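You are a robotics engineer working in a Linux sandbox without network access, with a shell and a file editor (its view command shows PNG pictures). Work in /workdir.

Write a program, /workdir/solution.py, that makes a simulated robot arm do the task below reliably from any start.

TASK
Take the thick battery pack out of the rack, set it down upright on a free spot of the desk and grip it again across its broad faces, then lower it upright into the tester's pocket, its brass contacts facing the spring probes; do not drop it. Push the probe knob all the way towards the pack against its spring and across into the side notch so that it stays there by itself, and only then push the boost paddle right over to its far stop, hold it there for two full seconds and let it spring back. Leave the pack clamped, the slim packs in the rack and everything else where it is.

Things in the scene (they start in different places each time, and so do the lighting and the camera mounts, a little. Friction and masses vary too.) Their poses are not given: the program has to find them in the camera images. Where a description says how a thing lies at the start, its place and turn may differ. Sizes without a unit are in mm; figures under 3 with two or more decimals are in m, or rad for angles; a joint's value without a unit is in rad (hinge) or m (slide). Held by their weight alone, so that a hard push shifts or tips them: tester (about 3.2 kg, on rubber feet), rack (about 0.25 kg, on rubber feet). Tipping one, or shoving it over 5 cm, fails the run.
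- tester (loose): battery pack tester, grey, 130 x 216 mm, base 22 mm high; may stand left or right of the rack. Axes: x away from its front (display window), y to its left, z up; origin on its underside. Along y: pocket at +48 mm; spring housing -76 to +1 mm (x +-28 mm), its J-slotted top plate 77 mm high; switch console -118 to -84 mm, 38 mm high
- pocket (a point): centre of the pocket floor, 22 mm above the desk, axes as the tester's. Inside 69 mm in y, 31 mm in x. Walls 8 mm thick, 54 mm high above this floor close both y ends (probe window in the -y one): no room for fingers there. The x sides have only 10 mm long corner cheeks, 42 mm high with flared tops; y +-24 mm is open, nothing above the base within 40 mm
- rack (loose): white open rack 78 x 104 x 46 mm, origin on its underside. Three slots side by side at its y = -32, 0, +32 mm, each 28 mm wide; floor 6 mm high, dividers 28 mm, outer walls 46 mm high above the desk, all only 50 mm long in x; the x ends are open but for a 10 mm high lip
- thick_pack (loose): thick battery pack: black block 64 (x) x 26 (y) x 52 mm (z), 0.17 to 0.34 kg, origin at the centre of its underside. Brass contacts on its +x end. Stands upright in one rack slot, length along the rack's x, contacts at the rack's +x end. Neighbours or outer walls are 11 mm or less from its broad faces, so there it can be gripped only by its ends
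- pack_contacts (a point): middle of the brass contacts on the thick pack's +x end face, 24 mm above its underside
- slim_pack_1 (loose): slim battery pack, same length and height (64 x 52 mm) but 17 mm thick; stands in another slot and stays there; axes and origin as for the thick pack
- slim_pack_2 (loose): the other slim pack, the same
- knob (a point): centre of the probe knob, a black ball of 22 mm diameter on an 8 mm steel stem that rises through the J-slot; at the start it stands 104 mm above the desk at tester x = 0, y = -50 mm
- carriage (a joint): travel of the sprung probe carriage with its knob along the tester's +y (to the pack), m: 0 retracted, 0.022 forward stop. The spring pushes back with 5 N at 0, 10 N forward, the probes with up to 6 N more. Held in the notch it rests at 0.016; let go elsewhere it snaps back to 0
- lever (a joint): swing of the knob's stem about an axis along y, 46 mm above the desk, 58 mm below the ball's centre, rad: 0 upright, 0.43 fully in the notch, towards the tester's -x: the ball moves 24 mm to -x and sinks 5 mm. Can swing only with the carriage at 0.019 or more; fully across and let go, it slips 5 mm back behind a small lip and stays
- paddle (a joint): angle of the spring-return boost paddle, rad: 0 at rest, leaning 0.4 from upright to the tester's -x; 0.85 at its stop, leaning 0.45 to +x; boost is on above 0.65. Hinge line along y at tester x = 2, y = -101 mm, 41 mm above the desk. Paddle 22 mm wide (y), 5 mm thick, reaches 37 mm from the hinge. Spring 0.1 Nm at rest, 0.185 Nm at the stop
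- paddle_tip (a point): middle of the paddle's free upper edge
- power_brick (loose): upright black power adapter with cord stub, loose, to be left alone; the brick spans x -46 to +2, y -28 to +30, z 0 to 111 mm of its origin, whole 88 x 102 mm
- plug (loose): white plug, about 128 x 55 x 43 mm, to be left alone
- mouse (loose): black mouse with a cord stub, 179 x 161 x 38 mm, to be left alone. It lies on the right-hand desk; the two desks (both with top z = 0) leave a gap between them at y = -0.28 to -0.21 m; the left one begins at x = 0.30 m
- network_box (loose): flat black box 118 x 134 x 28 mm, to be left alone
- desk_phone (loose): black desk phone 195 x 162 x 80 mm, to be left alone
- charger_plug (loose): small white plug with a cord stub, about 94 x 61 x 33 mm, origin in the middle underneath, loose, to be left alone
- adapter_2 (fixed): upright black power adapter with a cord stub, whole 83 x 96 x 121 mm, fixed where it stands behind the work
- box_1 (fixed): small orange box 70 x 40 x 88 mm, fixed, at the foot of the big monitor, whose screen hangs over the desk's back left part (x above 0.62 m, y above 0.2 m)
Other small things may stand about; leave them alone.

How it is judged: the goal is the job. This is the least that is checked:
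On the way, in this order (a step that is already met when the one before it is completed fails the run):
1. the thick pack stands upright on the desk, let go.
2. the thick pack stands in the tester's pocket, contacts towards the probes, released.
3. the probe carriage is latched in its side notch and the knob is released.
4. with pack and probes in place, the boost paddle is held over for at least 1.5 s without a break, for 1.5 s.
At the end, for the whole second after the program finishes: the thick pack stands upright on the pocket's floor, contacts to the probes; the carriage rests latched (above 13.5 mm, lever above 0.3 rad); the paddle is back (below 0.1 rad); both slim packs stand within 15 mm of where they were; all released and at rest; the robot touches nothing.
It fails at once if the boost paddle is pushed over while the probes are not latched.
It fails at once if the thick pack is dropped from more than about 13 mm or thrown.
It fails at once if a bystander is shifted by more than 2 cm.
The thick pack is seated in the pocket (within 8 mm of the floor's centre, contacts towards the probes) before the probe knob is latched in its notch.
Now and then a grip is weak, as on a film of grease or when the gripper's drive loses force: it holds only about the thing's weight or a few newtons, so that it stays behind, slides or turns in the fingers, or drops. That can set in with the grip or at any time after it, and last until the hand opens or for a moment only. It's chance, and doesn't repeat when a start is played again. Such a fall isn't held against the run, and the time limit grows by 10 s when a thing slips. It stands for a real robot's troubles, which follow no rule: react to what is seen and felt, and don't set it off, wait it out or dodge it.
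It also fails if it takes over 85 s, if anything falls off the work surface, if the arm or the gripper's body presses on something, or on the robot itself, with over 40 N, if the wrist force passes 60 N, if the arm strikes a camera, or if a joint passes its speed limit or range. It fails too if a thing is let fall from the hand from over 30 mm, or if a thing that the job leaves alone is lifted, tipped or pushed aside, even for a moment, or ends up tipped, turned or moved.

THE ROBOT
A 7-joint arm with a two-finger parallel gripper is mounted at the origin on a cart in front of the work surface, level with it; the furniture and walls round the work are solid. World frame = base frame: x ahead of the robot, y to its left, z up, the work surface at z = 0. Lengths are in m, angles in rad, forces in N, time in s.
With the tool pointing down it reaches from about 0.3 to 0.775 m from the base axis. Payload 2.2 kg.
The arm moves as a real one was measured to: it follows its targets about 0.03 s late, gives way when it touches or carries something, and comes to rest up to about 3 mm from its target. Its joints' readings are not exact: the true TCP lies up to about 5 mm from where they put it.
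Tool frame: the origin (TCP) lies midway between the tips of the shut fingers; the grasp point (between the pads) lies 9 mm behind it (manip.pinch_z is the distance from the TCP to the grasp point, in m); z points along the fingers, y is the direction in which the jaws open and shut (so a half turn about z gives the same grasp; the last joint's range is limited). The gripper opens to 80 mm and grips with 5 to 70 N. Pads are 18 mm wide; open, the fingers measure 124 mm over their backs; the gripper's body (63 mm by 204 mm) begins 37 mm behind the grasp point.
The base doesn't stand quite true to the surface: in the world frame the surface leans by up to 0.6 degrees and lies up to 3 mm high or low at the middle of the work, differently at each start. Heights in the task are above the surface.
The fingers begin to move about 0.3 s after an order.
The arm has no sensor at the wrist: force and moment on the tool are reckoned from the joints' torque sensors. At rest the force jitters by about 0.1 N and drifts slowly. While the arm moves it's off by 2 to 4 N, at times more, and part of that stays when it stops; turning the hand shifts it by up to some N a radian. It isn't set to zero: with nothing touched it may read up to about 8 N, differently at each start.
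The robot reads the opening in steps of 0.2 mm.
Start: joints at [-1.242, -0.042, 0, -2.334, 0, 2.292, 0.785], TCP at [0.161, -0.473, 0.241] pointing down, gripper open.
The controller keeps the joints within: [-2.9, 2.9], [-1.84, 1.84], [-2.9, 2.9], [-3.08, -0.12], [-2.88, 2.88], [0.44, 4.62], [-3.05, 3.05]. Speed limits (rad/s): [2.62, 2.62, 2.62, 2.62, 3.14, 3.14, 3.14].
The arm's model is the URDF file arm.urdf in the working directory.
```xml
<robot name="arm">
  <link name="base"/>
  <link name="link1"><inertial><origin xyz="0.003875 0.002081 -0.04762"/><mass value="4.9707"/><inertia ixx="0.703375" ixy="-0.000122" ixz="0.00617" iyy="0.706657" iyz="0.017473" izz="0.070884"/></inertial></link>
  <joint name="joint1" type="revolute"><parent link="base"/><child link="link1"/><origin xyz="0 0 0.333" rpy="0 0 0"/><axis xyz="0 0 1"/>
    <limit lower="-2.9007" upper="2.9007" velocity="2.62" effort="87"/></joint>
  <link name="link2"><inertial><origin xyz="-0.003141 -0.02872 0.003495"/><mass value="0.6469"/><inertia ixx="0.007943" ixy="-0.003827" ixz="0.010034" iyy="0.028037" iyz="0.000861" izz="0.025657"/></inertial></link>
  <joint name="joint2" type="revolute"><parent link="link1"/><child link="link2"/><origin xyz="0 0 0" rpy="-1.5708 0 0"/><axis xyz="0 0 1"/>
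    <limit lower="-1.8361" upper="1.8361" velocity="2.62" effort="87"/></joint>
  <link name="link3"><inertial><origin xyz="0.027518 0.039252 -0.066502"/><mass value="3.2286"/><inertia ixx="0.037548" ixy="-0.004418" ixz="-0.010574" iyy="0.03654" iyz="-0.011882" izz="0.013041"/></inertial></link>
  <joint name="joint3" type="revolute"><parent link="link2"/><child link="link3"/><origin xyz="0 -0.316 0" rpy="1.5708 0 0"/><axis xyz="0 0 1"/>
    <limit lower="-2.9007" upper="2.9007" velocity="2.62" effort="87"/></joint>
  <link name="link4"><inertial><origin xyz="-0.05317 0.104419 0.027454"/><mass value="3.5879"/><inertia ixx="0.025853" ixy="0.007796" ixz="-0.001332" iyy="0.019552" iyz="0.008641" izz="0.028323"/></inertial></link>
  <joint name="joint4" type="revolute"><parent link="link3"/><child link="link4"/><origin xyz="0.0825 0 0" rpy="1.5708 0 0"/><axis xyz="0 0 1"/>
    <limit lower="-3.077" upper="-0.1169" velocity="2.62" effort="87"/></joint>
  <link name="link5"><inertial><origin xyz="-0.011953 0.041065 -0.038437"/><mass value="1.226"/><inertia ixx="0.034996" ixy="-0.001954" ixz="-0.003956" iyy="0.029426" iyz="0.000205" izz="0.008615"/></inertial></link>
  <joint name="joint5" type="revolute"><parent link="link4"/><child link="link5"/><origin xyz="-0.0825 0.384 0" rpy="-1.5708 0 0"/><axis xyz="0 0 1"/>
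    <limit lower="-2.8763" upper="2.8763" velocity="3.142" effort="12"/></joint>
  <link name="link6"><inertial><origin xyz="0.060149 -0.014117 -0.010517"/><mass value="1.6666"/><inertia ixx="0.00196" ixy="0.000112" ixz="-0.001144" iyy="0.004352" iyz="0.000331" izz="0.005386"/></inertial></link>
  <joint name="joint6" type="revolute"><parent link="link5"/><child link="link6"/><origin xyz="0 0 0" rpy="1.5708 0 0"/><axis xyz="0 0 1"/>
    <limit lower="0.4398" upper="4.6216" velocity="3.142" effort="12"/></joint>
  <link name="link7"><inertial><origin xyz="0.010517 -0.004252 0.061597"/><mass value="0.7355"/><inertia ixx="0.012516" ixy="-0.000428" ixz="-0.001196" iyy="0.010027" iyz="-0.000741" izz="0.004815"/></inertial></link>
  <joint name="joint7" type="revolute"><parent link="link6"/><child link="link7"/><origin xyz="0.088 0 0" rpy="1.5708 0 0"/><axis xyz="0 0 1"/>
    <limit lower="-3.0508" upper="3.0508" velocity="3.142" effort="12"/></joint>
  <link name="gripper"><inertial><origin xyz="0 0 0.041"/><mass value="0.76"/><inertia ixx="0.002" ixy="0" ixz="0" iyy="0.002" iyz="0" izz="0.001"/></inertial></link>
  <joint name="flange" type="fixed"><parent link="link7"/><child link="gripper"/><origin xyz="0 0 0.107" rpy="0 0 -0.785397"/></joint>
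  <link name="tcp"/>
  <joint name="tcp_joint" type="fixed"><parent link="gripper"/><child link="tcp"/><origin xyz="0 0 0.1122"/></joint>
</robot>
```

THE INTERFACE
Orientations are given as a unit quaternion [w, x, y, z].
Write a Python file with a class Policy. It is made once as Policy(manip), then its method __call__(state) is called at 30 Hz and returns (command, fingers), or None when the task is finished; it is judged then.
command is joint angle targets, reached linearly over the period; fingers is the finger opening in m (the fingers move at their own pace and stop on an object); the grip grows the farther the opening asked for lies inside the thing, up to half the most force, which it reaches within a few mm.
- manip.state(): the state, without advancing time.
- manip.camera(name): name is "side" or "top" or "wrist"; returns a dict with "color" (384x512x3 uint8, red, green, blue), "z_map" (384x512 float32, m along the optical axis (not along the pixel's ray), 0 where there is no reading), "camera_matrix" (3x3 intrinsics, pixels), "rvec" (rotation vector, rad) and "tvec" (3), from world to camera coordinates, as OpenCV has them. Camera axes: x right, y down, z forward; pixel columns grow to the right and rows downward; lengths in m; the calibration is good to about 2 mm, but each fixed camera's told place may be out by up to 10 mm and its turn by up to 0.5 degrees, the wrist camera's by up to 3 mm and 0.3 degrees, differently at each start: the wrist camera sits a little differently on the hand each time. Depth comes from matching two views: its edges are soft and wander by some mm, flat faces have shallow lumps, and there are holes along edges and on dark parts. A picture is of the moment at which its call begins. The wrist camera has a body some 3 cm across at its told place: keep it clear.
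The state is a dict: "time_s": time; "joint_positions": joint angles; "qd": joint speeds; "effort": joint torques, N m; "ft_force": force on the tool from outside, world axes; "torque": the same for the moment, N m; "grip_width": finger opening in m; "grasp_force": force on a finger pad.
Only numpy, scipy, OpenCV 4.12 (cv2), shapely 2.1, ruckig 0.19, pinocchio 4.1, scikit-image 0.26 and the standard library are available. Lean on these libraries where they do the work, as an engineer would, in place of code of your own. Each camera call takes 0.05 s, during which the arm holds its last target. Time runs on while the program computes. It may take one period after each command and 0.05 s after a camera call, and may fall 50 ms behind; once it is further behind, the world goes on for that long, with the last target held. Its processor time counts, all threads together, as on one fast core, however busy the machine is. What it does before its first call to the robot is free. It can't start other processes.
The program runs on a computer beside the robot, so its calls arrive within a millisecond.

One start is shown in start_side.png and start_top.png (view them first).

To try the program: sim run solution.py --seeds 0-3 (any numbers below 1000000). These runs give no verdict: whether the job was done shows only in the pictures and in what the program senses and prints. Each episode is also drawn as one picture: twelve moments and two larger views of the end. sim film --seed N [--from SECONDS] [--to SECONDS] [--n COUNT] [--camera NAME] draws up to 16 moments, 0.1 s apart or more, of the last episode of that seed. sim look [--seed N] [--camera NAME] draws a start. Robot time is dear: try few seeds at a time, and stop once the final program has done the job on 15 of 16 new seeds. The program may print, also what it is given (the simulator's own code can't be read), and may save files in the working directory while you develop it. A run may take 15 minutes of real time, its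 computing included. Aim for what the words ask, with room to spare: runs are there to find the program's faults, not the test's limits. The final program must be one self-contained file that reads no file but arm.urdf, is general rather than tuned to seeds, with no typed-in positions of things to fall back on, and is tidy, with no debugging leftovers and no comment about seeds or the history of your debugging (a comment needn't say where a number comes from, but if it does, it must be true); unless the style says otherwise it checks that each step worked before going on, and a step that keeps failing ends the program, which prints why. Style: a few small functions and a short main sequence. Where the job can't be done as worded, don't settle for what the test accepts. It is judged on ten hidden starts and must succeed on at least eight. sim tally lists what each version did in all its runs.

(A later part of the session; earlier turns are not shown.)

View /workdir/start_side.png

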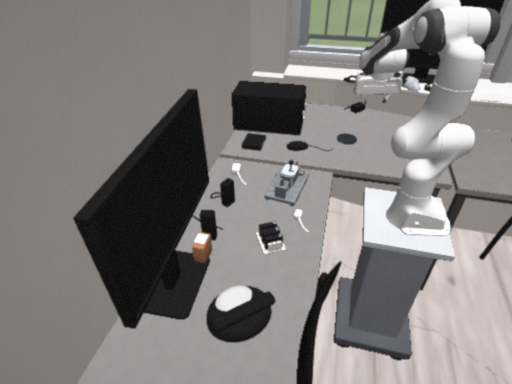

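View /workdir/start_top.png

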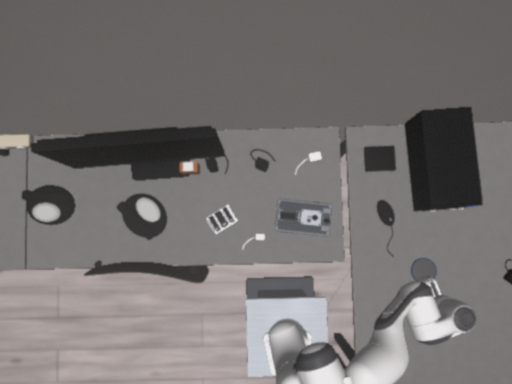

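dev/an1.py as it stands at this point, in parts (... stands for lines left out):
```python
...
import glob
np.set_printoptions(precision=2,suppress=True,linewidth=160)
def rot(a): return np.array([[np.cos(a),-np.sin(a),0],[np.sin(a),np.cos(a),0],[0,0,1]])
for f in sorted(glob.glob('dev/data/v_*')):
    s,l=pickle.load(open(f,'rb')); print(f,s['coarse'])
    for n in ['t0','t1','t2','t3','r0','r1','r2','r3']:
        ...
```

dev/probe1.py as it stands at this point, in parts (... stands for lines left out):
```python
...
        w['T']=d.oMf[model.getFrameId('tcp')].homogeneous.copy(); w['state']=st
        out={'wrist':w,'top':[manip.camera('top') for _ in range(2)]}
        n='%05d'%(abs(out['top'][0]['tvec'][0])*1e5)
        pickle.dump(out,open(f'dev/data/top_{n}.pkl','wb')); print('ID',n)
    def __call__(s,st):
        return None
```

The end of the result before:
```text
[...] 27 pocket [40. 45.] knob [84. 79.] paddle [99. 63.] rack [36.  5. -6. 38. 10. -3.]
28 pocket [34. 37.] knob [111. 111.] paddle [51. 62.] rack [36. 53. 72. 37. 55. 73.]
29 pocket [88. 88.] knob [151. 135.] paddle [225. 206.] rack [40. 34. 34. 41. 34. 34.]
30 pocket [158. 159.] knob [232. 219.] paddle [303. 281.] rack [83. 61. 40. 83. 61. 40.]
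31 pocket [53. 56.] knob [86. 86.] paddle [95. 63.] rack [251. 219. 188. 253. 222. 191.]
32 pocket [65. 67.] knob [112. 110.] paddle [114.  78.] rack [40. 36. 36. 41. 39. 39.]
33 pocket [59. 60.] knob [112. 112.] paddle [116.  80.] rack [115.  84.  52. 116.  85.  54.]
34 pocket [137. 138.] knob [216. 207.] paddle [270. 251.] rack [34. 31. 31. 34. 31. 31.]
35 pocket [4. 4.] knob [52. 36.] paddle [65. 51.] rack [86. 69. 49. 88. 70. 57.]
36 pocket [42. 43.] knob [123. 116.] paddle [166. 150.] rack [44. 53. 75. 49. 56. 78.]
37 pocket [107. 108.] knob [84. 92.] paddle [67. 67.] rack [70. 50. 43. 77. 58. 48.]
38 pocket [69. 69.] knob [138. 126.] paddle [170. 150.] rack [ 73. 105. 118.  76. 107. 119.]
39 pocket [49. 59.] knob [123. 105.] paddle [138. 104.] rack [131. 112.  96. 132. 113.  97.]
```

```bash
cd /workdir; cat > solution.py <<'E'
"""Load the thick battery pack into the tester, latch the probes and hold the boost paddle.

The top camera gives a height map for rough places, free spots and clearances; the wrist camera gives
exact poses and checks every step. Poses are 4x4 matrices, lengths are in m. Whatever takes robot
time is a generator that yields once per control period.
"""
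from collections import deque

import cv2
import numpy as np
import pinocchio as pin
import ruckig
from scipy import ndimage, optimize
from scipy.spatial.transform import Rotation

DT = 1 / 30
QUARTER = np.pi / 2
DOWN = np.diag([1.0, -1.0, -1.0, 1.0])
TRIES = 4

# Shapes, each in its own frame. Blocks are (x0, x1, y0, y1, top).
PACK = np.array([0.064, 0.026, 0.052])
TESTER_BLOCKS = [(-0.065, 0.065, -0.122, 0.094, 0.022), (-0.046, 0.046, -0.118, -0.084, 0.038),
                 (-0.028, 0.028, -0.076, 0.001, 0.077), (-0.011, 0.011, -0.061, -0.039, 0.110),
                 (-0.022, 0.022, 0.0055, 0.0135, 0.076), (-0.022, 0.022, 0.0825, 0.0905, 0.076)]
RACK_BLOCKS = [(-0.039, 0.039, -0.052, 0.052, 0.010), (-0.025, 0.025, -0.052, 0.052, 0.040),
               (-0.032, 0.032, -0.042, 0.042, 0.050)]
PLATE_CENTRE, PLATE_HALF = np.array([0, -0.0375, 0.077]), np.array([0.028, 0.0385])
POCKET, POCKET_DEPTH = np.array([0, 0.048, 0.022]), 0.054
KNOB_Y, KNOB_RADIUS, LEVER_Z, LEVER_LENGTH, LEVER_SWING = -0.050, 0.011, 0.046, 0.058, 0.43
CARRIAGE_STOP, CARRIAGE_LATCHED = 0.022, 0.016
HINGE, PADDLE_LENGTH, PADDLE_HALF = np.array([0.002, -0.101, 0.041]), 0.037, 0.0025
PADDLE_REST, PADDLE_STOP = -0.40, 0.45

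# The hand in the tool frame. Boxes are (centre, half size): body, wrist camera, wrist.
HAND_BOXES = [((0, 0, -0.080), (0.0315, 0.102, 0.034)), ((0.066, -0.009, -0.094), (0.018, 0.022, 0.018)),
              ((0, 0, -0.180), (0.050, 0.050, 0.070))]
PAD_FRONT, PAD_HEEL, FINGERTIP = 0.009, -0.0185, 0.0135
OPEN = 0.080


class Failure(Exception):
    """A step did not work."""


# ---------------------------------------------------------------- geometry

def at(x=0.0, y=0.0, z=0.0, yaw=0.0):
    pose = np.eye(4)
    pose[:3, :3], pose[:3, 3] = pin.rpy.rpyToMatrix(0.0, 0.0, float(yaw)), (x, y, z)
    return pose


def turn(rotvec):
    pose = np.eye(4)
    pose[:3, :3] = pin.exp3(np.asarray(rotvec, float))
    return pose


def tilt_to(axis):
    """The shortest rotation, as a vector, that takes the vertical to the unit vector axis."""
    side = np.array([-axis[1], axis[0], 0.0])
    return side / np.sinc(np.arccos(np.clip(axis[2], -1, 1)) / np.pi)


def inside(pose, points):
    """World points in the frame pose."""
    return (points - pose[:3, 3]) @ pose[:3, :3]


def raised(pose, z):
    return at(z=z - pose[2, 3]) @ pose


def heading(pose):
    return np.arctan2(pose[1, 0], pose[0, 0])


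def wrist_angle(pose):
    """About where the last joint stands when the tool has this pose."""
    yaw = heading(turn(-tilt_to(-pose[:3, 2])) @ pose)
    return (np.arctan2(pose[1, 3], pose[0, 3]) + np.pi / 4 - yaw + np.pi) % (2 * np.pi) - np.pi


def reachable(pose):
    return abs(wrist_angle(pose)) < 2.95


def coordinates(pose):
    """Tool pose as (x, y, z, yaw, tilt x, tilt y), with the yaw in the last joint's range."""
    yaw = np.arctan2(pose[1, 3], pose[0, 3]) + np.pi / 4 - wrist_angle(pose)
    return np.r_[pose[:3, 3], yaw, tilt_to(-pose[:3, 2])[:2]]


def tool_pose(c):
    return at(*c[:3]) @ turn([c[4], c[5], 0]) @ at(yaw=c[3]) @ DOWN


def box_distance(points, centre, half):
    excess = np.abs(points - centre) - half
    return np.linalg.norm(np.maximum(excess, 0), axis=-1) + np.minimum(excess.max(-1), 0)


def desk_plane(points):
    """Coefficients (a, b, c) of the desk top z = a x + b y + c."""
    points = points[np.abs(points[:, 2]) < 0.025]
    rows = np.c_[points[:, :2], np.ones(len(points))]
    plane = np.array([0, 0, np.percentile(points[:, 2], 35)])
    for tolerance in (0.010, 0.006, 0.004):
        near = np.abs(points[:, 2] - rows @ plane) < tolerance
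        plane = np.linalg.lstsq(rows[near], points[near, 2], rcond=None)[0]
    return plane


# ---------------------------------------------------------------- cameras

class View:
    """One camera picture with a world point for every pixel; holes take the nearest reading."""

    def __init__(self, shot, shift=np.zeros(3)):
        self.intrinsics, self.color = np.asarray(shot["camera_matrix"]), shot["color"]
        self.grey = cv2.cvtColor(self.color, cv2.COLOR_RGB2GRAY).astype(np.float32)
        self.valid = shot["z_map"] > 0
        self.pose = turn(-np.ravel(shot["rvec"])) @ at(*-np.ravel(shot["tvec"]))
        self.pose[:3, 3] += shift
        nearest = ndimage.distance_transform_edt(~self.valid, return_distances=False, return_indices=True)
        v, u = np.indices(self.valid.shape)
        rays = np.dstack([u, v, np.ones_like(u)]) @ (self.pose[:3, :3] @ np.linalg.inv(self.intrinsics)).T
        self.points = rays * shot["z_map"][tuple(nearest)][..., None] + self.pose[:3, 3]

    def level(self):
        """Fit the desk top; adds its normal, the heights above it and a mask of what is black."""
        self.plane = desk_plane(self.points[::4, ::4].reshape(-1, 3))
        self.up = np.r_[-self.plane[:2], 1] / np.linalg.norm(np.r_[self.plane[:2], 1])
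        self.height = self.points[..., 2] - self.points[..., :2] @ self.plane[:2] - self.plane[2]
        self.desk_grey = np.median(self.grey[np.abs(self.height) < 0.004])
        self.black = self.grey < 0.6 * self.desk_grey
        return self

    def on_desk(self, x, y, yaw):
        return at(x, y, self.plane @ [x, y, 1]) @ turn(tilt_to(self.up)) @ at(yaw=yaw)

    def sample(self, frame, points):
        """Grey levels at an (n, m, 3) grid of points given in frame."""
        image = inside(np.linalg.inv(frame) @ self.pose, points) @ self.intrinsics.T
        pixels = (image[..., :2] / image[..., 2:]).astype(np.float32)
        return cv2.remap(self.grey, pixels, None, cv2.INTER_LINEAR)


def camera_error(view, tool, opening):
    """How far the wrist camera sees the open finger pads from where they are, in the tool frame."""
    points = inside(tool, view.points[view.valid])
    points, error = points[points[:, 2] < 0], np.zeros(3)
    for _ in range(4):
        x, y, z = (points - error).T
        depth = np.abs(y) - opening / 2
        heel = (np.abs(depth - 0.004) < 0.002) & (np.abs(x) < 0.005) & (np.abs(z - PAD_HEEL) < 0.005)
        face = (np.abs(depth) < 0.004) & (np.abs(x) < 0.005) & (np.abs(z + 0.010) < 0.0045)
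        front = (np.abs(depth - 0.0055) < 0.0025) & (x > 0.004) & (np.abs(z + 0.012) < 0.0035)
        error += [np.median(x[front]) - PAD_FRONT,
                  (np.median(y[face & (y > 0)]) + np.median(y[face & (y < 0)])) / 2,
                  np.median(z[heel]) - PAD_HEEL]
    if not np.linalg.norm(error) < 0.008:
        raise Failure("the wrist camera does not see the finger pads where they should be")
    return error


class DeskMap:
    """Heights on a grid over the part of the desk that the arm can reach, from the top camera."""
    CELL, SHAPE = 0.004, (140, 225)

    def __init__(self, views):
        self.corner = np.array([0.26, -0.30])
        points = np.vstack([view.points[view.valid] for view in views])
        grey = np.hstack([view.grey[view.valid] for view in views])
        cells = np.floor((points[:, :2] - self.corner) / self.CELL).astype(int)
        keep = np.all((cells >= 0) & (cells < self.SHAPE), axis=1)
        points, index = points[keep], np.ravel_multi_index(cells[keep].T, self.SHAPE)
        plane = desk_plane(points)
        self.height = self.average(index, points[:, 2] - points[:, :2] @ plane[:2] - plane[2])
        grey = self.average(index, grey[keep])
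        contrast = np.abs(grey / np.median(grey[np.abs(self.height) < 0.004]) - 1)
        self.taken = (np.abs(cv2.GaussianBlur(self.height, (0, 0), 1)) > 0.010) | (contrast > 0.25)

    def average(self, index, values):
        count, total = (np.bincount(index, w, np.prod(self.SHAPE)).reshape(self.SHAPE) for w in (None, values))
        nearest = ndimage.distance_transform_edt(count == 0, return_distances=False, return_indices=True)
        return (total / np.maximum(count, 1))[tuple(nearest)].astype(np.float32)

    @property
    def places(self):
        return self.corner + (np.dstack(np.indices(self.SHAPE)) + 0.5) * self.CELL

    def find(self, name, blocks, yaws):
        """Rough pose of a thing, by matching its blocks and a rim of bare desk to the heights."""
        rim = 0.016
        size = int((np.hypot(*np.abs(blocks)[:, [1, 2]].max(0)) + rim) / self.CELL)
        grid = np.dstack([*np.mgrid[-size:size + 1, -size:size + 1] * self.CELL, np.zeros((2 * size + 1,) * 2)])
        heights, best = np.pad(np.clip(self.height, 0, 0.13), size), (np.inf,)
        for yaw in yaws:
            x, y, _ = np.moveaxis(inside(at(yaw=yaw), grid), 2, 0)
            model, mask = np.zeros((2, *x.shape), np.float32)
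            for x0, x1, y0, y1, top in blocks:
                outside = np.maximum.reduce([x0 - x, x - x1, y0 - y, y - y1])
                model[outside < 0], mask[outside < rim] = top, 1
            misfit = cv2.matchTemplate(heights, cv2.GaussianBlur(model, (0, 0), 1), cv2.TM_SQDIFF, mask=mask)
            cell = np.unravel_index(misfit.argmin(), misfit.shape)
            best = min(best, (misfit[cell] / mask.sum(), cell, yaw))
        if best[0] > 0.014 ** 2:
            raise Failure(f"the top camera does not show the {name}")
        return at(*self.places[best[1]], 0, best[2])

    def obstacles(self):
        """The tops of everything on the desk, and points down the sides of what is tall."""
        tops = np.dstack([self.places, np.minimum(self.height, 0.4)])[self.height > 0.012]
        rims = np.dstack([self.places, self.height])[ndimage.morphological_gradient(self.height, 3) > 0.03]
        sides = [rims[rims[:, 2] > z] * [1, 1, 0] + [0, 0, z] for z in np.arange(0.05, 0.4, 0.04)]
        return np.vstack([tops, *sides])

    def free_spot(self, start, end):
        """A bare spot with room for the hand to turn, with little detour between two places."""
        bare = ndimage.distance_transform_edt(np.pad(~self.taken, 1))[1:-1, 1:-1] * self.CELL
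        roomy = ndimage.distance_transform_edt(self.height < 0.062) * self.CELL
        places = self.places
        reach = np.linalg.norm(places, axis=2)
        way = np.linalg.norm(places - start, axis=2) + 1.3 * np.linalg.norm(places - end, axis=2)
        cost = way + 20 * np.maximum(0.075 - bare, 0) + 20 * np.maximum(0.130 - roomy, 0)
        cost[(bare < 0.055) | (roomy < 0.115) | (reach < 0.38) | (reach > 0.70)] = np.inf
        if not np.isfinite(cost.min()):
            raise Failure("there is no free spot on the desk")
        return places[np.unravel_index(cost.argmin(), cost.shape)]


def find_tester(view, rough):
    """Exact pose of the tester, from the outline of the bright top plate of its spring housing."""
    local = inside(rough, view.points)
    level = (np.abs(view.height - PLATE_CENTRE[2]) < 0.003) & (np.abs(local[..., :2] - PLATE_CENTRE[:2]) < 0.07).all(2)
    if level.sum() < 2000:
        raise Failure("the wrist camera does not show the tester's top plate")
    white = np.percentile(view.grey[level], 70)
    labels, _ = ndimage.label(level & (view.grey > 0.85 * white))
    plate = labels == 1 + np.bincount(labels.ravel())[1:].argmax()
    centre, _, angle = cv2.minAreaRect(local[plate][:, :2].astype(np.float32))
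    pose = rough @ at(*centre, np.median(local[plate][:, 2]), np.radians((angle + 45) % 90 - 45))
    pose = at(*pose[:3, 3]) @ turn(tilt_to(view.up)) @ at(yaw=heading(pose))
    for _ in range(3):
        pose = pose @ plate_correction(view, pose, white)
    return pose @ at(*-PLATE_CENTRE)


def plate_correction(view, plate, white):
    """The shift and turn that put the plate's four edges on the bright-to-dark steps in the picture."""
    across, rows, steps = np.linspace(-0.003, 0.003, 31), [], []
    for normal in np.array([(1, 0, 0), (0, 1, 0), (-1, 0, 0), (0, -1, 0)]):
        tangent = np.cross([0, 0, 1], normal)
        along = np.linspace(-0.85, 0.85, 24) * (np.abs(tangent[:2]) @ PLATE_HALF)
        grid = (np.abs(normal[:2]) @ PLATE_HALF + across[:, None]) * normal + along[:, None, None] * tangent
        profiles = view.sample(plate, grid)
        clear = (profiles[:, :5].mean(1) > 0.85 * white) & (profiles[:, -8:].min(1) < 0.8 * white)
        fall = -np.diff(profiles[clear])
        fall = np.maximum(fall - 0.5 * fall.max(1, keepdims=True), 0)
        steps += list(fall @ (across[1:] + across[:-1]) / 2 / fall.sum(1))
        rows += [(*normal[:2], -s, 1) for s in along[clear]]
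    if len(rows) < 40:
        raise Failure("the outline of the tester's top plate is not clear")
    fit = optimize.least_squares(lambda c: (np.array(rows) @ c - steps) * 1e3, np.zeros(4), loss="cauchy", f_scale=0.2)
    return at(*fit.x[:2], 0, fit.x[2])


def black_faces(view, near):
    """Yields the frame (x along the longer side, z up) and size of each black upward face near a place."""
    smooth = cv2.GaussianBlur(view.points.astype(np.float32), (0, 0), 2)
    normals = np.cross(*np.gradient(smooth, axis=(0, 1)))
    black = view.black & (view.height > 0.012) & (np.linalg.norm(view.points[..., :2] - near, axis=2) < 0.2)
    labels, count = ndimage.label(black & (np.abs(normals[..., 2]) > 0.8 * np.linalg.norm(normals, axis=2)))
    for label in 1 + np.flatnonzero(np.bincount(labels.ravel())[1:] > 400):
        core = labels == label
        points = view.points[core & view.valid]
        for _ in range(3):
            middle = points.mean(0)
            normal = np.linalg.eigh(np.cov(points.T))[1][:, 0]
            off = np.abs((points - middle) @ normal)
            points = points[off <= np.percentile(off, 85)]
        normal *= np.sign(normal[2])
        frame = at(*middle) @ turn(tilt_to(view.up if normal @ view.up > np.cos(0.05) else normal))
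        local = inside(frame, view.points)
        patches, _ = ndimage.label(black & (np.abs(local[..., 2]) < 0.0025))
        face = patches == 1 + np.bincount(patches[core], minlength=2)[1:].argmax()
        centre, size, angle = cv2.minAreaRect(local[face & view.valid][:, :2].astype(np.float32))
        yield frame @ at(*centre, 0, np.radians(angle) + QUARTER * (size[0] < size[1])), np.sort(size)[::-1]


def find_pack(view, near):
    """Pose of the upright thick pack, or None. Its top has a pale label at the end away from the contacts."""
    for face, size in black_faces(view, near):
        if np.abs(size - PACK[:2]).max() < 0.004:
            ends = view.sample(face, np.array([[(x + dx, y, 0) for dx in (-0.002, 0.002) for y in (-0.004, 0.004)]
                                               for x in (-0.025, 0.025)])).mean(1)
            if ends.max() > 1.5 * ends.min():
                return face @ at(z=-PACK[2], yaw=np.pi * ends.argmax())
    return None


def find_held_pack(view, tool, grip):
    """Pose of the pack in the tool frame, from its top and the side facing the camera; None if not there."""
    turned = abs(grip[0, 0]) < 0.5
    half_x, half_y = (PACK[[1, 0]] if turned else PACK[:2]) / 2
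    points = inside(tool, view.points[view.valid])
    points = points[(np.abs(points[:, 1]) < half_y - 0.005) & (np.abs(points[:, 0]) < 0.05) & (points[:, 2] < 0.02)]
    top = points[(np.abs(points[:, 0]) < half_x - 0.005) & (points[:, 2] < 0)]
    if len(top) < 300:
        return None
    slope, offset = optimize.least_squares(lambda c: (c[0] * top[:, 0] + c[1] - top[:, 2]) * 1e3,
                                           [0, np.median(top[:, 2])], loss="cauchy", f_scale=0.5).x
    frame = at(z=offset) @ turn([0, -np.arctan(slope), 0])
    x, _, z = inside(frame, points).T
    side = (np.abs(x - half_x) < 0.008) & (z > 0.006) & (z < 0.025)
    if side.sum() < 30:
        return None
    return frame @ at(np.median(x[side]) - half_x, 0, PACK[2]) @ DOWN @ at(yaw=QUARTER * round(heading(DOWN @ grip) / QUARTER))


def find_knob(view, tester):
    """Centre of the knob's ball in the tester's frame."""
    local = inside(tester, view.points[view.valid & view.black])
    ball = local[box_distance(local, (-0.012, -0.039, 0.108), (0.027, 0.026, 0.012)) < 0]
    if len(ball) < 100:
        raise Failure("the wrist camera does not show the knob")
    start = np.median(ball, axis=0) - [0, 0, 0.008]
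    return optimize.least_squares(lambda c: (np.linalg.norm(ball - c, axis=1) - KNOB_RADIUS) * 1e3, start,
                                  loss="cauchy", f_scale=0.5).x


def find_paddle(view, tester):
    """Lean of the paddle from upright, towards the tester's +x."""
    x, y, z = (inside(tester, view.points[view.valid & view.black]) - HINGE).T
    blade = (np.abs(y) < 0.013) & (z > 0.015) & (np.hypot(x, z) < PADDLE_LENGTH + 0.003)
    if blade.sum() < 20:
        raise Failure("the wrist camera does not show the paddle")
    return np.median(np.arctan2(x[blade], z[blade]))


# ---------------------------------------------------------------- the arm

class Robot:
    """Straight tool moves, the fingers, the force on the tool and the wrist camera."""

    def __init__(self, manip):
        self.manip = manip
        self.model = pin.buildModelFromUrdf("arm.urdf")
        self.data, self.tcp = self.model.createData(), self.model.getFrameId("tcp")
        self.state = manip.state()
        self.joints = np.array(self.state["joint_positions"])
        self.goal = self.forward(self.joints)
        self.sent, self.forces = deque([self.joints] * 2, 2), deque([self.state["ft_force"]], 3)
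        self.trim, self.fingers, self.camera_error = np.zeros(7), OPEN, np.zeros(3)

    def forward(self, joints):
        pin.framesForwardKinematics(self.model, self.data, np.asarray(joints))
        return self.data.oMf[self.tcp].homogeneous.copy()

    def inverse(self, pose):
        """Joint angles for a tool pose; the third joint keeps still."""
        joints, free = self.joints.copy(), [0, 1, 3, 4, 5, 6]
        for _ in range(10):
            now = self.forward(joints)
            error = np.r_[pose[:3, 3] - now[:3, 3], pin.log3(pose[:3, :3] @ now[:3, :3].T)]
            if np.abs(error).max() < 1e-6:
                break
            jacobian = pin.computeFrameJacobian(self.model, self.data, joints, self.tcp, pin.LOCAL_WORLD_ALIGNED)
            joints[free] += np.linalg.solve(jacobian[:, free], error)
        if (np.abs(error).max() > 1e-4 or np.any(np.abs(joints - self.joints) > 0.9 * DT * self.model.velocityLimit)
                or np.any(joints < self.model.lowerPositionLimit + 0.02)
                or np.any(joints > self.model.upperPositionLimit - 0.02)):
            raise Failure("the arm cannot reach a pose on its way")
        return joints

    @property
    def tool(self):
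        return self.forward(self.state["joint_positions"])

    @property
    def force(self):
        return np.mean(self.forces, axis=0)

    def step(self, trimming=True):
        """One period. While slow and free, the trim integrates away friction and sag."""
        lag = self.sent[0] - self.state["joint_positions"]
        if np.abs(self.sent[1] - self.sent[0]).max() > 0.25 * DT:
            self.trim *= 0.9
        elif trimming:
            self.trim = np.clip(self.trim + 3 * DT * np.clip(lag, -0.003, 0.003), -0.006, 0.006)
        self.sent.append(self.joints)
        self.state = yield self.joints + self.trim, self.fingers
        self.forces.append(self.state["ft_force"])

    def wait(self, seconds, trimming=True):
        for _ in range(round(seconds / DT)):
            yield from self.step(trimming)

    def move(self, goal, speed=0.45, until=None, trimming=True):
        """Straight move; brakes and returns True as soon as until() holds."""
        start = coordinates(self.goal)
        way = coordinates(goal) - start
        length = max(np.linalg.norm(way[:3]), 0.25 * abs(way[3]), 0.4 * np.linalg.norm(way[4:]), 1e-6)
        planner, order, motion = ruckig.Ruckig(1, DT), ruckig.InputParameter(1), ruckig.OutputParameter(1)
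        order.target_position = [length]
        order.max_velocity, order.max_acceleration, order.max_jerk = [speed], [1.0], [3.5]
        result, stopped = ruckig.Result.Working, False
        while result == ruckig.Result.Working:
            if not stopped and until and until():
                order.control_interface, order.max_jerk, stopped = ruckig.ControlInterface.Velocity, [30.0], True
            result = planner.update(order, motion)
            motion.pass_to_input(order)
            self.goal = tool_pose(start + way * motion.new_position[0] / length)
            self.joints = self.inverse(self.goal)
            yield from self.step(trimming)
        return stopped

    def resisted(self, direction, limit):
        """A test that holds once the force against direction has grown by limit from what it is now."""
        before = self.force
        return lambda: (before - self.force) @ direction > limit

    def open(self, width):
        self.fingers = width
        for _ in range(45):
            if abs(self.state["grip_width"] - width) < 0.001:
                return
            yield from self.step(trimming=False)
        raise Failure("the fingers do not reach their opening")

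    def grip(self, width):
        self.fingers = width - 0.008
        yield from self.wait(0.55 + (self.state["grip_width"] - width) / 0.1, trimming=False)
        if not self.holds(width):
            raise Failure("the fingers did not get a firm grip")

    def holds(self, width):
        return abs(self.state["grip_width"] - width) < 0.004 and self.state["grasp_force"] > 12

    def look(self):
        return View(self.manip.camera("wrist"), -self.tool[:3, :3] @ self.camera_error)


# ---------------------------------------------------------------- the job

class Job:
    def __init__(self, robot):
        self.robot = robot

    def clearance(self, tool, opening=OPEN, carried=None, obstacles=None):
        """Least distance from the obstacles to the hand, its fingers and the pack if one is carried."""
        points = self.obstacles if obstacles is None else obstacles
        points = inside(tool, points[np.abs(points[:, :2] - tool[:2, 3]).max(1) < 0.2])
        fingers = [((0, side * (opening / 2 + inset + half), z), (0.010, half, depth)) for side in (-1, 1)
                   for inset, half, z, depth in ((0, 0.007, -0.010, 0.010), (0.006, 0.009, -0.033, 0.013))]
        gaps = [box_distance(points, *box) for box in HAND_BOXES + fingers]
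        if carried is not None:
            gaps.append(box_distance(inside(carried, points), (0, 0, PACK[2] / 2), PACK / 2))
        return np.min(gaps, initial=0.1)

    def route(self, goal, carried):
        """Waypoints up, across and down to goal: as low as is clear, bent towards the base round what is tall."""
        start, end = coordinates(self.robot.goal), coordinates(goal)
        lowest, routes = max(start[2], end[2]), []
        for pull in (0, 0.1, 0.2):
            corners = [start, (start + end) / 2 * [1 - pull, 1 - pull, 1, 1, 1, 1], end] if pull else [start, end]
            samples = [tool_pose(c) for a, b in zip(corners, corners[1:]) for c in np.linspace(a, b, 12)]
            for z in np.arange(lowest, max(lowest, 0.16) + 0.01, 0.015):
                gaps = [self.clearance(raised(pose, z), self.robot.fingers, carried) for pose in samples]
                spare = min(gaps) - min(0.012, self.wall_gap(samples[0]), self.wall_gap(samples[-1])) + 0.002
                routes.append((spare, [raised(tool_pose(c), z) for c in corners] + [goal]))
                if spare >= 0:
                    return routes[-1][1]
        return max(routes, key=lambda route: route[0])[1]

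    def wall_gap(self, tool):
        """Clearance from what is too tall to pass over."""
        return self.clearance(raised(tool, 0.17))

    def travel(self, goal, carried=None, until=None):
        for pose in self.route(goal, carried):
            if np.abs(pose - self.robot.goal).max() > 0.001:
                if (yield from self.robot.move(pose, 0.45 if carried is None else 0.3, until)):
                    return True
        return False

    def look_at(self, place, yaws, height=0.13):
        """A levelled picture from above a place, with the camera in the roomiest of the directions yaws."""
        poses = [pose for yaw in yaws if reachable(pose := place @ at(yaw=yaw) @ at(-0.035, 0, height) @ DOWN)]
        now = wrist_angle(self.robot.goal)
        yield from self.travel(max(poses, key=lambda p: min(self.clearance(p), 0.02) - 1e-3 * abs(wrist_angle(p) - now)))
        yield from self.robot.wait(0.3)
        return self.robot.look().level()

    def look_at_tester(self):
        view = yield from self.look_at(self.tester @ at(y=0.01), [QUARTER], 0.15)
        self.tester = find_tester(view, self.tester)
        return view

    def survey(self):
        robot = self.robot
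        robot.camera_error = camera_error(robot.look(), robot.tool, robot.state["grip_width"])
        self.map = DeskMap([View(robot.manip.camera("top")) for _ in range(2)])
        rough = self.map.find("tester", TESTER_BLOCKS, np.radians(np.arange(-180, 180, 8)))
        rack = self.map.find("rack", RACK_BLOCKS, np.radians(np.arange(-90, 90, 6)))
        self.tester, self.obstacles = rough, self.map.obstacles()
        yield from robot.move(raised(rough @ at(y=-0.025, yaw=QUARTER) @ DOWN, 0.2))
        yield from self.look_at_tester()
        shift = (self.tester @ at(y=-0.014) - rough @ at(y=-0.014))[:2, 3]
        self.map.corner += shift
        self.obstacles = self.map.obstacles()
        self.expected = at(*shift) @ rack

    @property
    def seat(self):
        """The pack's pose in the pocket."""
        return self.tester @ at(*POCKET, -QUARTER)

    def is_seated(self, pack):
        error = np.linalg.inv(self.seat) @ pack
        return np.linalg.norm(error[:2, 3]) < 0.005 and abs(error[2, 3]) < 0.003 and error[0, 0] > 0.99

    def locate_pack(self):
        view = yield from self.look_at(self.expected, QUARTER * np.arange(4) if self.moved else [QUARTER, -QUARTER], 0.11)
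        pack = find_pack(view, self.expected[:2, 3])
        if pack is None:
            raise Failure("the thick pack is not to be seen")
        return pack, view

    def best_grip(self, pack, yaws, also=None):
        """The tool pose on the pack's frame with the most room; deep grips are preferred."""
        others = self.obstacles[box_distance(inside(pack, self.obstacles), (0, 0, 0.03), (0.040, 0.020, 0.04)) > 0]
        tall = others[others[:, 2] > 0.066]
        options = []
        for yaw in yaws:
            for depth in (0.026, 0.016):
                grip = at(z=PACK[2] - depth, yaw=yaw) @ DOWN
                if reachable(pack @ grip):
                    room = min(self.clearance(place @ grip, obstacles=tall) for place in [pack] + ([] if also is None else [also]))
                    swing = abs(wrist_angle(pack @ grip) - wrist_angle(self.robot.goal))
                    options.append((min(room, 0.015) + 0.2 * depth - 1e-3 * swing, grip))
        if not options:
            raise Failure("the wrist cannot turn far enough to grip the pack")
        return max(options, key=lambda option: option[0])[1]

    def pick(self, pack, grip, width):
        """Grip the pack, lift it a little and see that it came along. Returns its pose in the tool frame."""
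        robot, tool = self.robot, pack @ grip
        robot.fingers = min(width + 0.024, OPEN)
        yield from self.travel(at(z=0.045) @ tool)
        yield from robot.open(robot.fingers)
        yield from robot.wait(0.2)
        if (yield from robot.move(tool, 0.08, robot.resisted(tool[:3, 2], 9))):
            raise Failure("the fingers met something on the way down to the pack")
        yield from robot.wait(0.2)
        yield from robot.grip(width)
        yield from robot.move(at(z=0.012) @ tool, 0.05)
        return self.check_held(np.linalg.inv(grip), width)

    def check_held(self, before, width):
        robot = self.robot
        held = find_held_pack(robot.look(), robot.tool, before) if robot.holds(width) else None
        print("held", None if held is None else (np.round(held[:3, 3] * 1e3, 1), np.round((held - before)[:3, 3] * 1e3, 1), np.round(held[0, 2], 3)))
        if held is None or np.linalg.norm((held - before)[:3, 3]) > 0.005:
            raise Failure("the pack slipped in the fingers")
        return held

    def carry(self, held, width, place, hover):
        """Bring the held pack over place, lower it until it stands and let go."""
        robot = self.robot
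        lost = lambda: not robot.holds(width)
        yield from robot.move(at(z=0.060) @ robot.goal, 0.15, lost)
        yield from self.travel(place @ at(z=hover) @ np.linalg.inv(held), held, lost)
        yield from robot.wait(0.2)
        held = self.check_held(held, width)
        yield from robot.move(place @ at(z=hover) @ np.linalg.inv(held))
        yield from robot.wait(0.3)
        blocked = robot.resisted(-place[:3, 2], 7)
        if (yield from robot.move(place @ at(z=0.005) @ np.linalg.inv(held), 0.05, blocked)):
            raise Failure("the pack met something on the way down")
        yield from robot.wait(0.1)
        touched = yield from robot.move(place @ at(z=-0.005) @ np.linalg.inv(held), 0.012, robot.resisted(-place[:3, 2], 4), False)
        print("down", touched, np.round((np.linalg.inv(place) @ robot.tool @ held)[:3, 3] * 1e3, 1))
        yield from robot.open(min(width + 0.024, OPEN))
        yield from robot.move(at(z=0.045) @ robot.goal)
        self.expected, self.moved = place, True

    def load_pack(self):
        self.moved = False
        pack, view = yield from self.locate_pack()
        grip = self.best_grip(pack, [QUARTER, -QUARTER])
        spot = self.map.free_spot(pack[:2, 3], self.seat[:2, 3])
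        places = [view.on_desk(*spot, yaw) for yaw in np.radians(np.arange(0, 360, 15))]
        faces = at(yaw=np.pi) @ DOWN
        places = [p for p in places if abs(wrist_angle(p @ grip)) < 2.8 and abs(wrist_angle(p @ faces)) < 2.8]
        place = min(places, key=lambda p: np.abs(np.diff([wrist_angle(t) for t in (pack @ grip, p @ grip, p @ faces, self.seat @ faces)])) @ [1, 1, 1.2])
        held = yield from self.pick(pack, grip, PACK[0])
        yield from self.carry(held, PACK[0], place, 0.03)
        view = yield from self.look_at(place, [np.pi], 0.09)
        pack = find_pack(view, spot)
        print("on desk", np.round((np.linalg.inv(place) @ pack)[:3, 3] * 1e3, 1), heading(np.linalg.inv(place) @ pack))
        held = yield from self.pick(pack, self.best_grip(pack, [np.pi], self.seat), PACK[1])
        yield from self.carry(held, PACK[1], self.seat, POCKET_DEPTH + 0.008)
        view = yield from self.look_at_tester()
        pack = find_pack(view, self.seat[:2, 3])
        print("in pocket", None if pack is None else np.round((np.linalg.inv(self.seat) @ pack)[:3, 3] * 1e3, 1), find_knob(view, self.tester), find_paddle(view, self.tester))
        if pack is None or not self.is_seated(pack):
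            raise Failure("the pack is not seated")

    def knob_pose(self, travel, swing):
        """Tool pose that holds the ball, with the jaws along the carriage's travel."""
        height = LEVER_Z + LEVER_LENGTH * np.cos(swing) - self.robot.manip.pinch_z
        return self.tester @ at(-LEVER_LENGTH * np.sin(swing), KNOB_Y + travel, height) @ DOWN

    def latch(self):
        robot, width = self.robot, 2 * KNOB_RADIUS
        robot.fingers = width + 0.018
        yield from self.travel(at(z=0.035) @ self.knob_pose(0, 0))
        yield from robot.move(self.knob_pose(0, 0), 0.08)
        yield from robot.wait(0.3)
        hard = robot.resisted(self.tester[:3, 1], 22)
        across = robot.resisted(-self.tester[:3, 0], 10)
        yield from robot.grip(width)
        travel = lambda: inside(self.tester, robot.tool[:3, 3])[1] - KNOB_Y
        yield from robot.move(self.knob_pose(CARRIAGE_STOP + 0.012, 0), 0.015, lambda: hard() or travel() > CARRIAGE_STOP + 0.001, False)
        pushed = inside(self.tester, robot.goal[:3, 3])[1] - KNOB_Y
        yield from robot.wait(0.3, False)
        for swing in np.linspace(0, LEVER_SWING + 0.08, 4)[1:]:
            if (yield from robot.move(self.knob_pose(pushed, swing), 0.025, across, False)):
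                break
        yield from robot.wait(0.3, False)
        yield from robot.move(self.knob_pose(CARRIAGE_LATCHED, LEVER_SWING), 0.02, trimming=False)
        yield from robot.open(width + 0.018)
        yield from robot.move(at(z=0.035) @ robot.goal)
        view = yield from self.look_at_tester()
        print("knob", find_knob(view, self.tester))

    def boost(self):
        robot = self.robot
        height = 0.066
        hand = lambda x, lean: self.tester @ at(x, HINGE[1], height) @ turn([0, lean, 0]) @ at(yaw=QUARTER) @ DOWN
        start = HINGE[0] + PADDLE_LENGTH * np.sin(PADDLE_REST) - PADDLE_HALF - FINGERTIP - 0.010
        stop = HINGE[0] + (height - HINGE[2]) * np.tan(PADDLE_STOP) - PADDLE_HALF / np.cos(PADDLE_STOP) - FINGERTIP
        tall = self.obstacles[box_distance(inside(self.tester, self.obstacles), (0, -0.014, 0), (0.07, 0.115, 0.2)) > 0]
        lean = max((0, -0.25, 0.25), key=lambda a: min(0.025, *(self.clearance(hand(x, a), 0, obstacles=tall) for x in (start, stop))))
        robot.fingers = 0
        yield from self.travel(at(z=0.06) @ hand(start, lean))
        yield from robot.open(0)
        yield from robot.move(hand(start, lean), 0.1)
        yield from robot.wait(0.3)
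        print("paddle", lean, start, stop)
        yield from robot.move(hand(stop + 0.012, lean), 0.02, robot.resisted(self.tester[:3, 0], 13), False)
        yield from robot.wait(1, False)
        print("paddle held", find_paddle(robot.look().level(), self.tester))
        yield from robot.wait(1.2, False)
        yield from robot.move(hand(start, lean), 0.06)
        yield from robot.move(at(z=0.06) @ robot.goal)
        view = yield from self.look_at_tester()
        print("end", find_knob(view, self.tester), find_paddle(view, self.tester))

    def run(self):
        try:
            yield from self.survey()
            yield from self.load_pack()
            yield from self.latch()
            yield from self.boost()
            print("Done.")
        except Failure as failure:
            print(f"Stopped: {failure}.")


class Policy:
    def __init__(self, manip):
        self.steps, self.started = Job(Robot(manip)).run(), False

    def __call__(self, state):
        try:
            return self.steps.send(state if self.started else None)
        except StopIteration:
            return None
        finally:
            self.started = True
E
cat > dev/wrap.py <<'E'

# ---- development wrapper
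import pickle, traceback
class _Manip:
    def __init__(s,m): s.m=m; s.pinch_z=m.pinch_z; s.shots=[]
    def state(s): return s.m.state()
    def camera(s,n):
        st=s.m.state(); c=s.m.camera(n); s.shots.append(dict(c,name=n,state=st,tester=getattr(s,'job',None) and getattr(s.job,'tester',None))); return c
_P=Policy
_J=Job.__init__
def _init(self,robot,*a):
    _J(self,robot,*a); robot.manip.job=self
Job.__init__=_init
class Policy(_P):
    def __init__(s,m):
        s.m=_Manip(m); s.log=[]; super().__init__(s.m)
    def __call__(s,st):
        try: out=super().__call__(st)
        except Exception: print(traceback.format_exc()); out=None
        r=s.m.job.robot
        if out is not None and 'HOOK' in globals(): out=HOOK(s,st,out)
        s.log.append(dict(st,goal=r.goal,tool=r.forward(st['joint_positions']),fingers=r.fingers,trim=r.trim.copy()))
        if out is None or st['time_s']>93:
            n='%06d'%(abs([c for c in s.m.shots if c['name']=='top'][0]['tvec'][0])*1e6)
            pickle.dump(dict(shots=s.m.shots,log=s.log,err=r.camera_error,tester=getattr(s.m.job,'tester',None)),open(f'dev/data/run_{n}.pkl','wb')); print('ID',n,'cam',np.round(r.camera_error*1e3,1))
            return None
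        return out
E
cat > dev/go.sh <<'E'
#!/bin/bash
# usage: go.sh seeds [hook file]
cd /workdir; cat solution.py dev/wrap.py $2 > dev/logged.py; sim run dev/logged.py --seeds $1 | tee /tmp/out.txt
awk '/^seed [0-9]+:/{s=$2; sub(":","",s)} $1=="ID"{print s,$2}' /tmp/out.txt | while read s n; do mv dev/data/run_$n.pkl dev/data/s$s.pkl; done
E
chmod +x dev/go.sh
cat > dev/t1.py <<'E'
import sys,pickle,glob,time; sys.path.insert(0,'.')
from solution import *
np.set_printoptions(precision=2,suppress=True,linewidth=160)
for f in sorted(glob.glob('dev/data/v_*')):
    s,l=pickle.load(open(f,'rb')); t,r=s['coarse']; print(f)
    e=camera_error(View(s['t0']),s['t0']['T'],s['t0']['state']['grip_width']); print(e*1e3)
    for n in ('t0','t1','t3'):
        t0=time.process_time(); v=View(s[n],-s[n]['T'][:3,:3]@e).level(); T=find_tester(v,at(t[0],t[1],0,t[2])); print(n,T[:3,3]*1e3,np.degrees(heading(T)),find_knob(v,T)*1e3,find_paddle(v,T),time.process_time()-t0)
    for n in ('r0','r1','r2'):
        t0=time.process_time(); v=View(s[n],-s[n]['T'][:3,:3]@e).level(); T=find_pack(v,np.array(r[:2])); t0=time.process_time()-t0
        print(n,None if T is None else (T[:3,3]*1e3,round(np.degrees(heading(T)),2)),[z*1e3 for _,z in black_faces(v,np.array(r[:2]))],t0)
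ims=[]
for line in open('dev/ids.txt'):
    sd,n=line.split(); d=pickle.load(open(f'dev/data/top_{n}.pkl','rb')); t0=time.process_time(); m=DeskMap([View(c) for c in d['top']])
    T=m.find("tester", TESTER_BLOCKS, np.radians(np.arange(-180, 180, 8))); R=m.find("rack", RACK_BLOCKS, np.radians(np.arange(-90, 90, 6)))
    p=(T@at(*POCKET))[:2,3]; s=m.free_spot(R[:2,3],p)
    im=np.dstack([m.taken*120+(m.height>.062)*135]*3).astype(np.uint8).copy()
    for q,c in ((s,(0,255,0)),(p,(0,0,255)),(R[:2,3],(255,0,0))): cv2.circle(im,tuple(((q-m.corner)/m.CELL).astype(int)[::-1].tolist()),4,c,-1)
    ims.append(cv2.resize(im[::-1,::-1],None,fx=1.5,fy=1.5,interpolation=0))
print(time.process_time()-t0,len(m.obstacles()))
cv2.imwrite('/tmp/a.png',np.vstack([np.hstack(ims[i:i+5]) for i in range(0,40,5)]))
E
OMP_NUM_THREADS=1 python dev/t1.py
```

View /tmp/a.png

```text
dev/data/v_1039.pkl
[-0.69  0.44 -2.11]
t0 [457.07 308.69  -1.25] 3.5394099859624073 [  0.   -50.33 103.66] -0.3158870771153343 0.05008575900000001
t1 [457.47 308.59  -1.49] 3.5780803411866944 [ -0.17 -50.08 103.79] -0.3207487246755172 0.053527921000000034
t3 [456.98 307.46  -1.76] 3.606720418822494 [ -0.07 -49.96 103.8 ] -0.3353167504898848 0.04770175799999998
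r0 (array([427.91, -36.46,   3.22]), np.float64(-20.3)) [array([62.  , 16.65]), array([61.98, 25.06]), array([62.  , 16.87])] 0.04543774699999992
r1 (array([428.45, -36.74,   2.8 ]), np.float64(-20.68)) [array([62.57, 16.48]), array([62.5, 26.1]), array([62.31, 17.14])] 0.04583741699999999
r2 (array([429.17, -36.71,   3.16]), np.float64(-20.6)) [array([62.23, 16.67]), array([62.7 , 16.36]), array([64.32, 24.72])] 0.046918267999999985
dev/data/v_1168.pkl
[-2.67  1.25 -1.71]
t0 [529.45  -9.94   3.12] -19.00796078944696 [ -0.14 -50.07 103.86] -0.31936570260549996 0.04868078900000006
t1 [529.67 -10.32   2.94] -19.07674225841075 [ -0.01 -50.17 103.87] -0.3182579190871867 0.046480767000000034
t3 [528.5  -10.82   2.98] -19.01601308126627 [  0.   -50.17 103.91] -0.3319980646580831 0.04901686800000005
r0 (array([412.47, 292.4 ,  10.8 ]), np.float64(-2.83)) [array([25.62, 24.86]), array([62.31, 25.32]), array([61.88, 16.59]), array([61.85, 17.26])] 0.04178258700000015
r1 (array([413.18, 292.46,  10.54]), np.float64(-2.46)) [array([62.69, 26.08]), array([62.56, 17.66]), array([62.19, 17.98])] 0.040154208000000136
r2 (array([414.74, 292.48,  10.86]), np.float64(-2.85)) [array([63.62, 16.71]), array([63.15, 16.18]), array([63.  , 25.39])] 0.052556351
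dev/data/v_1170.pkl
[-2.07 -1.81 -1.42]
t0 [524.73 354.66   1.19] 18.372161212106516 [ -0.09 -50.08 103.87] -0.3165874200705535 0.050832988999999884
t1 [525.24 354.49   0.98] 18.318264274538407 [ -0.14 -50.09 104.  ] -0.3140269288918771 0.049330828999999854
t3 [525.13 353.8    1.18] 18.363006925059118 [  0.14 -50.01 103.79] -0.3387147081618769 0.04847371799999989
r0 (array([459.68,  24.29,   7.8 ]), np.float64(-9.42)) [array([61.46, 16.21]), array([61.94, 25.08]), array([61.72, 16.97])] 0.04120173699999996
r1 (array([460.17,  23.96,   7.37]), np.float64(-10.06)) [array([62.61, 16.97]), array([62.47, 27.02]), array([62.47, 18.6 ])] 0.0438741359999999
r2 (array([461.6 ,  24.09,   7.6 ]), np.float64(-10.22)) [array([62.45, 16.85]), array([62.17, 16.29]), array([63.06, 24.89])] 0.05089373099999994
dev/data/v_1235.pkl
[-3.49  0.5  -0.39]
t0 [446.07 -56.93  -1.05] -16.180293743492935 [  0.07 -50.29 103.88] -0.3123651707048597 0.049747079999999944
t1 [446.39 -56.82  -1.16] -16.31146634727409 [ -0.02 -50.19 103.95] -0.31027448593685425 0.051770708999999915
t3 [446.5  -56.37  -1.03] -16.18420537107671 [  0.02 -50.15 103.94] -0.3357037772315695 0.049922201
r0 (array([506.61, 244.3 ,   7.09]), np.float64(-40.16)) [array([62.02, 25.56]), array([62.07, 15.97]), array([61.82, 16.7 ])] 0.03872784600000001
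r1 (array([506.93, 244.41,   7.05]), np.float64(-40.86)) [array([62.78, 26.43]), array([62.52, 18.  ]), array([62.34, 18.1 ])] 0.04251150600000031
r2 (array([507.26, 243.64,   7.18]), np.float64(-40.75)) [array([64.21, 25.12]), array([63.13, 16.08]), array([63.33, 16.74])] 0.04075280700000006
0.3895893000000008 23130
```

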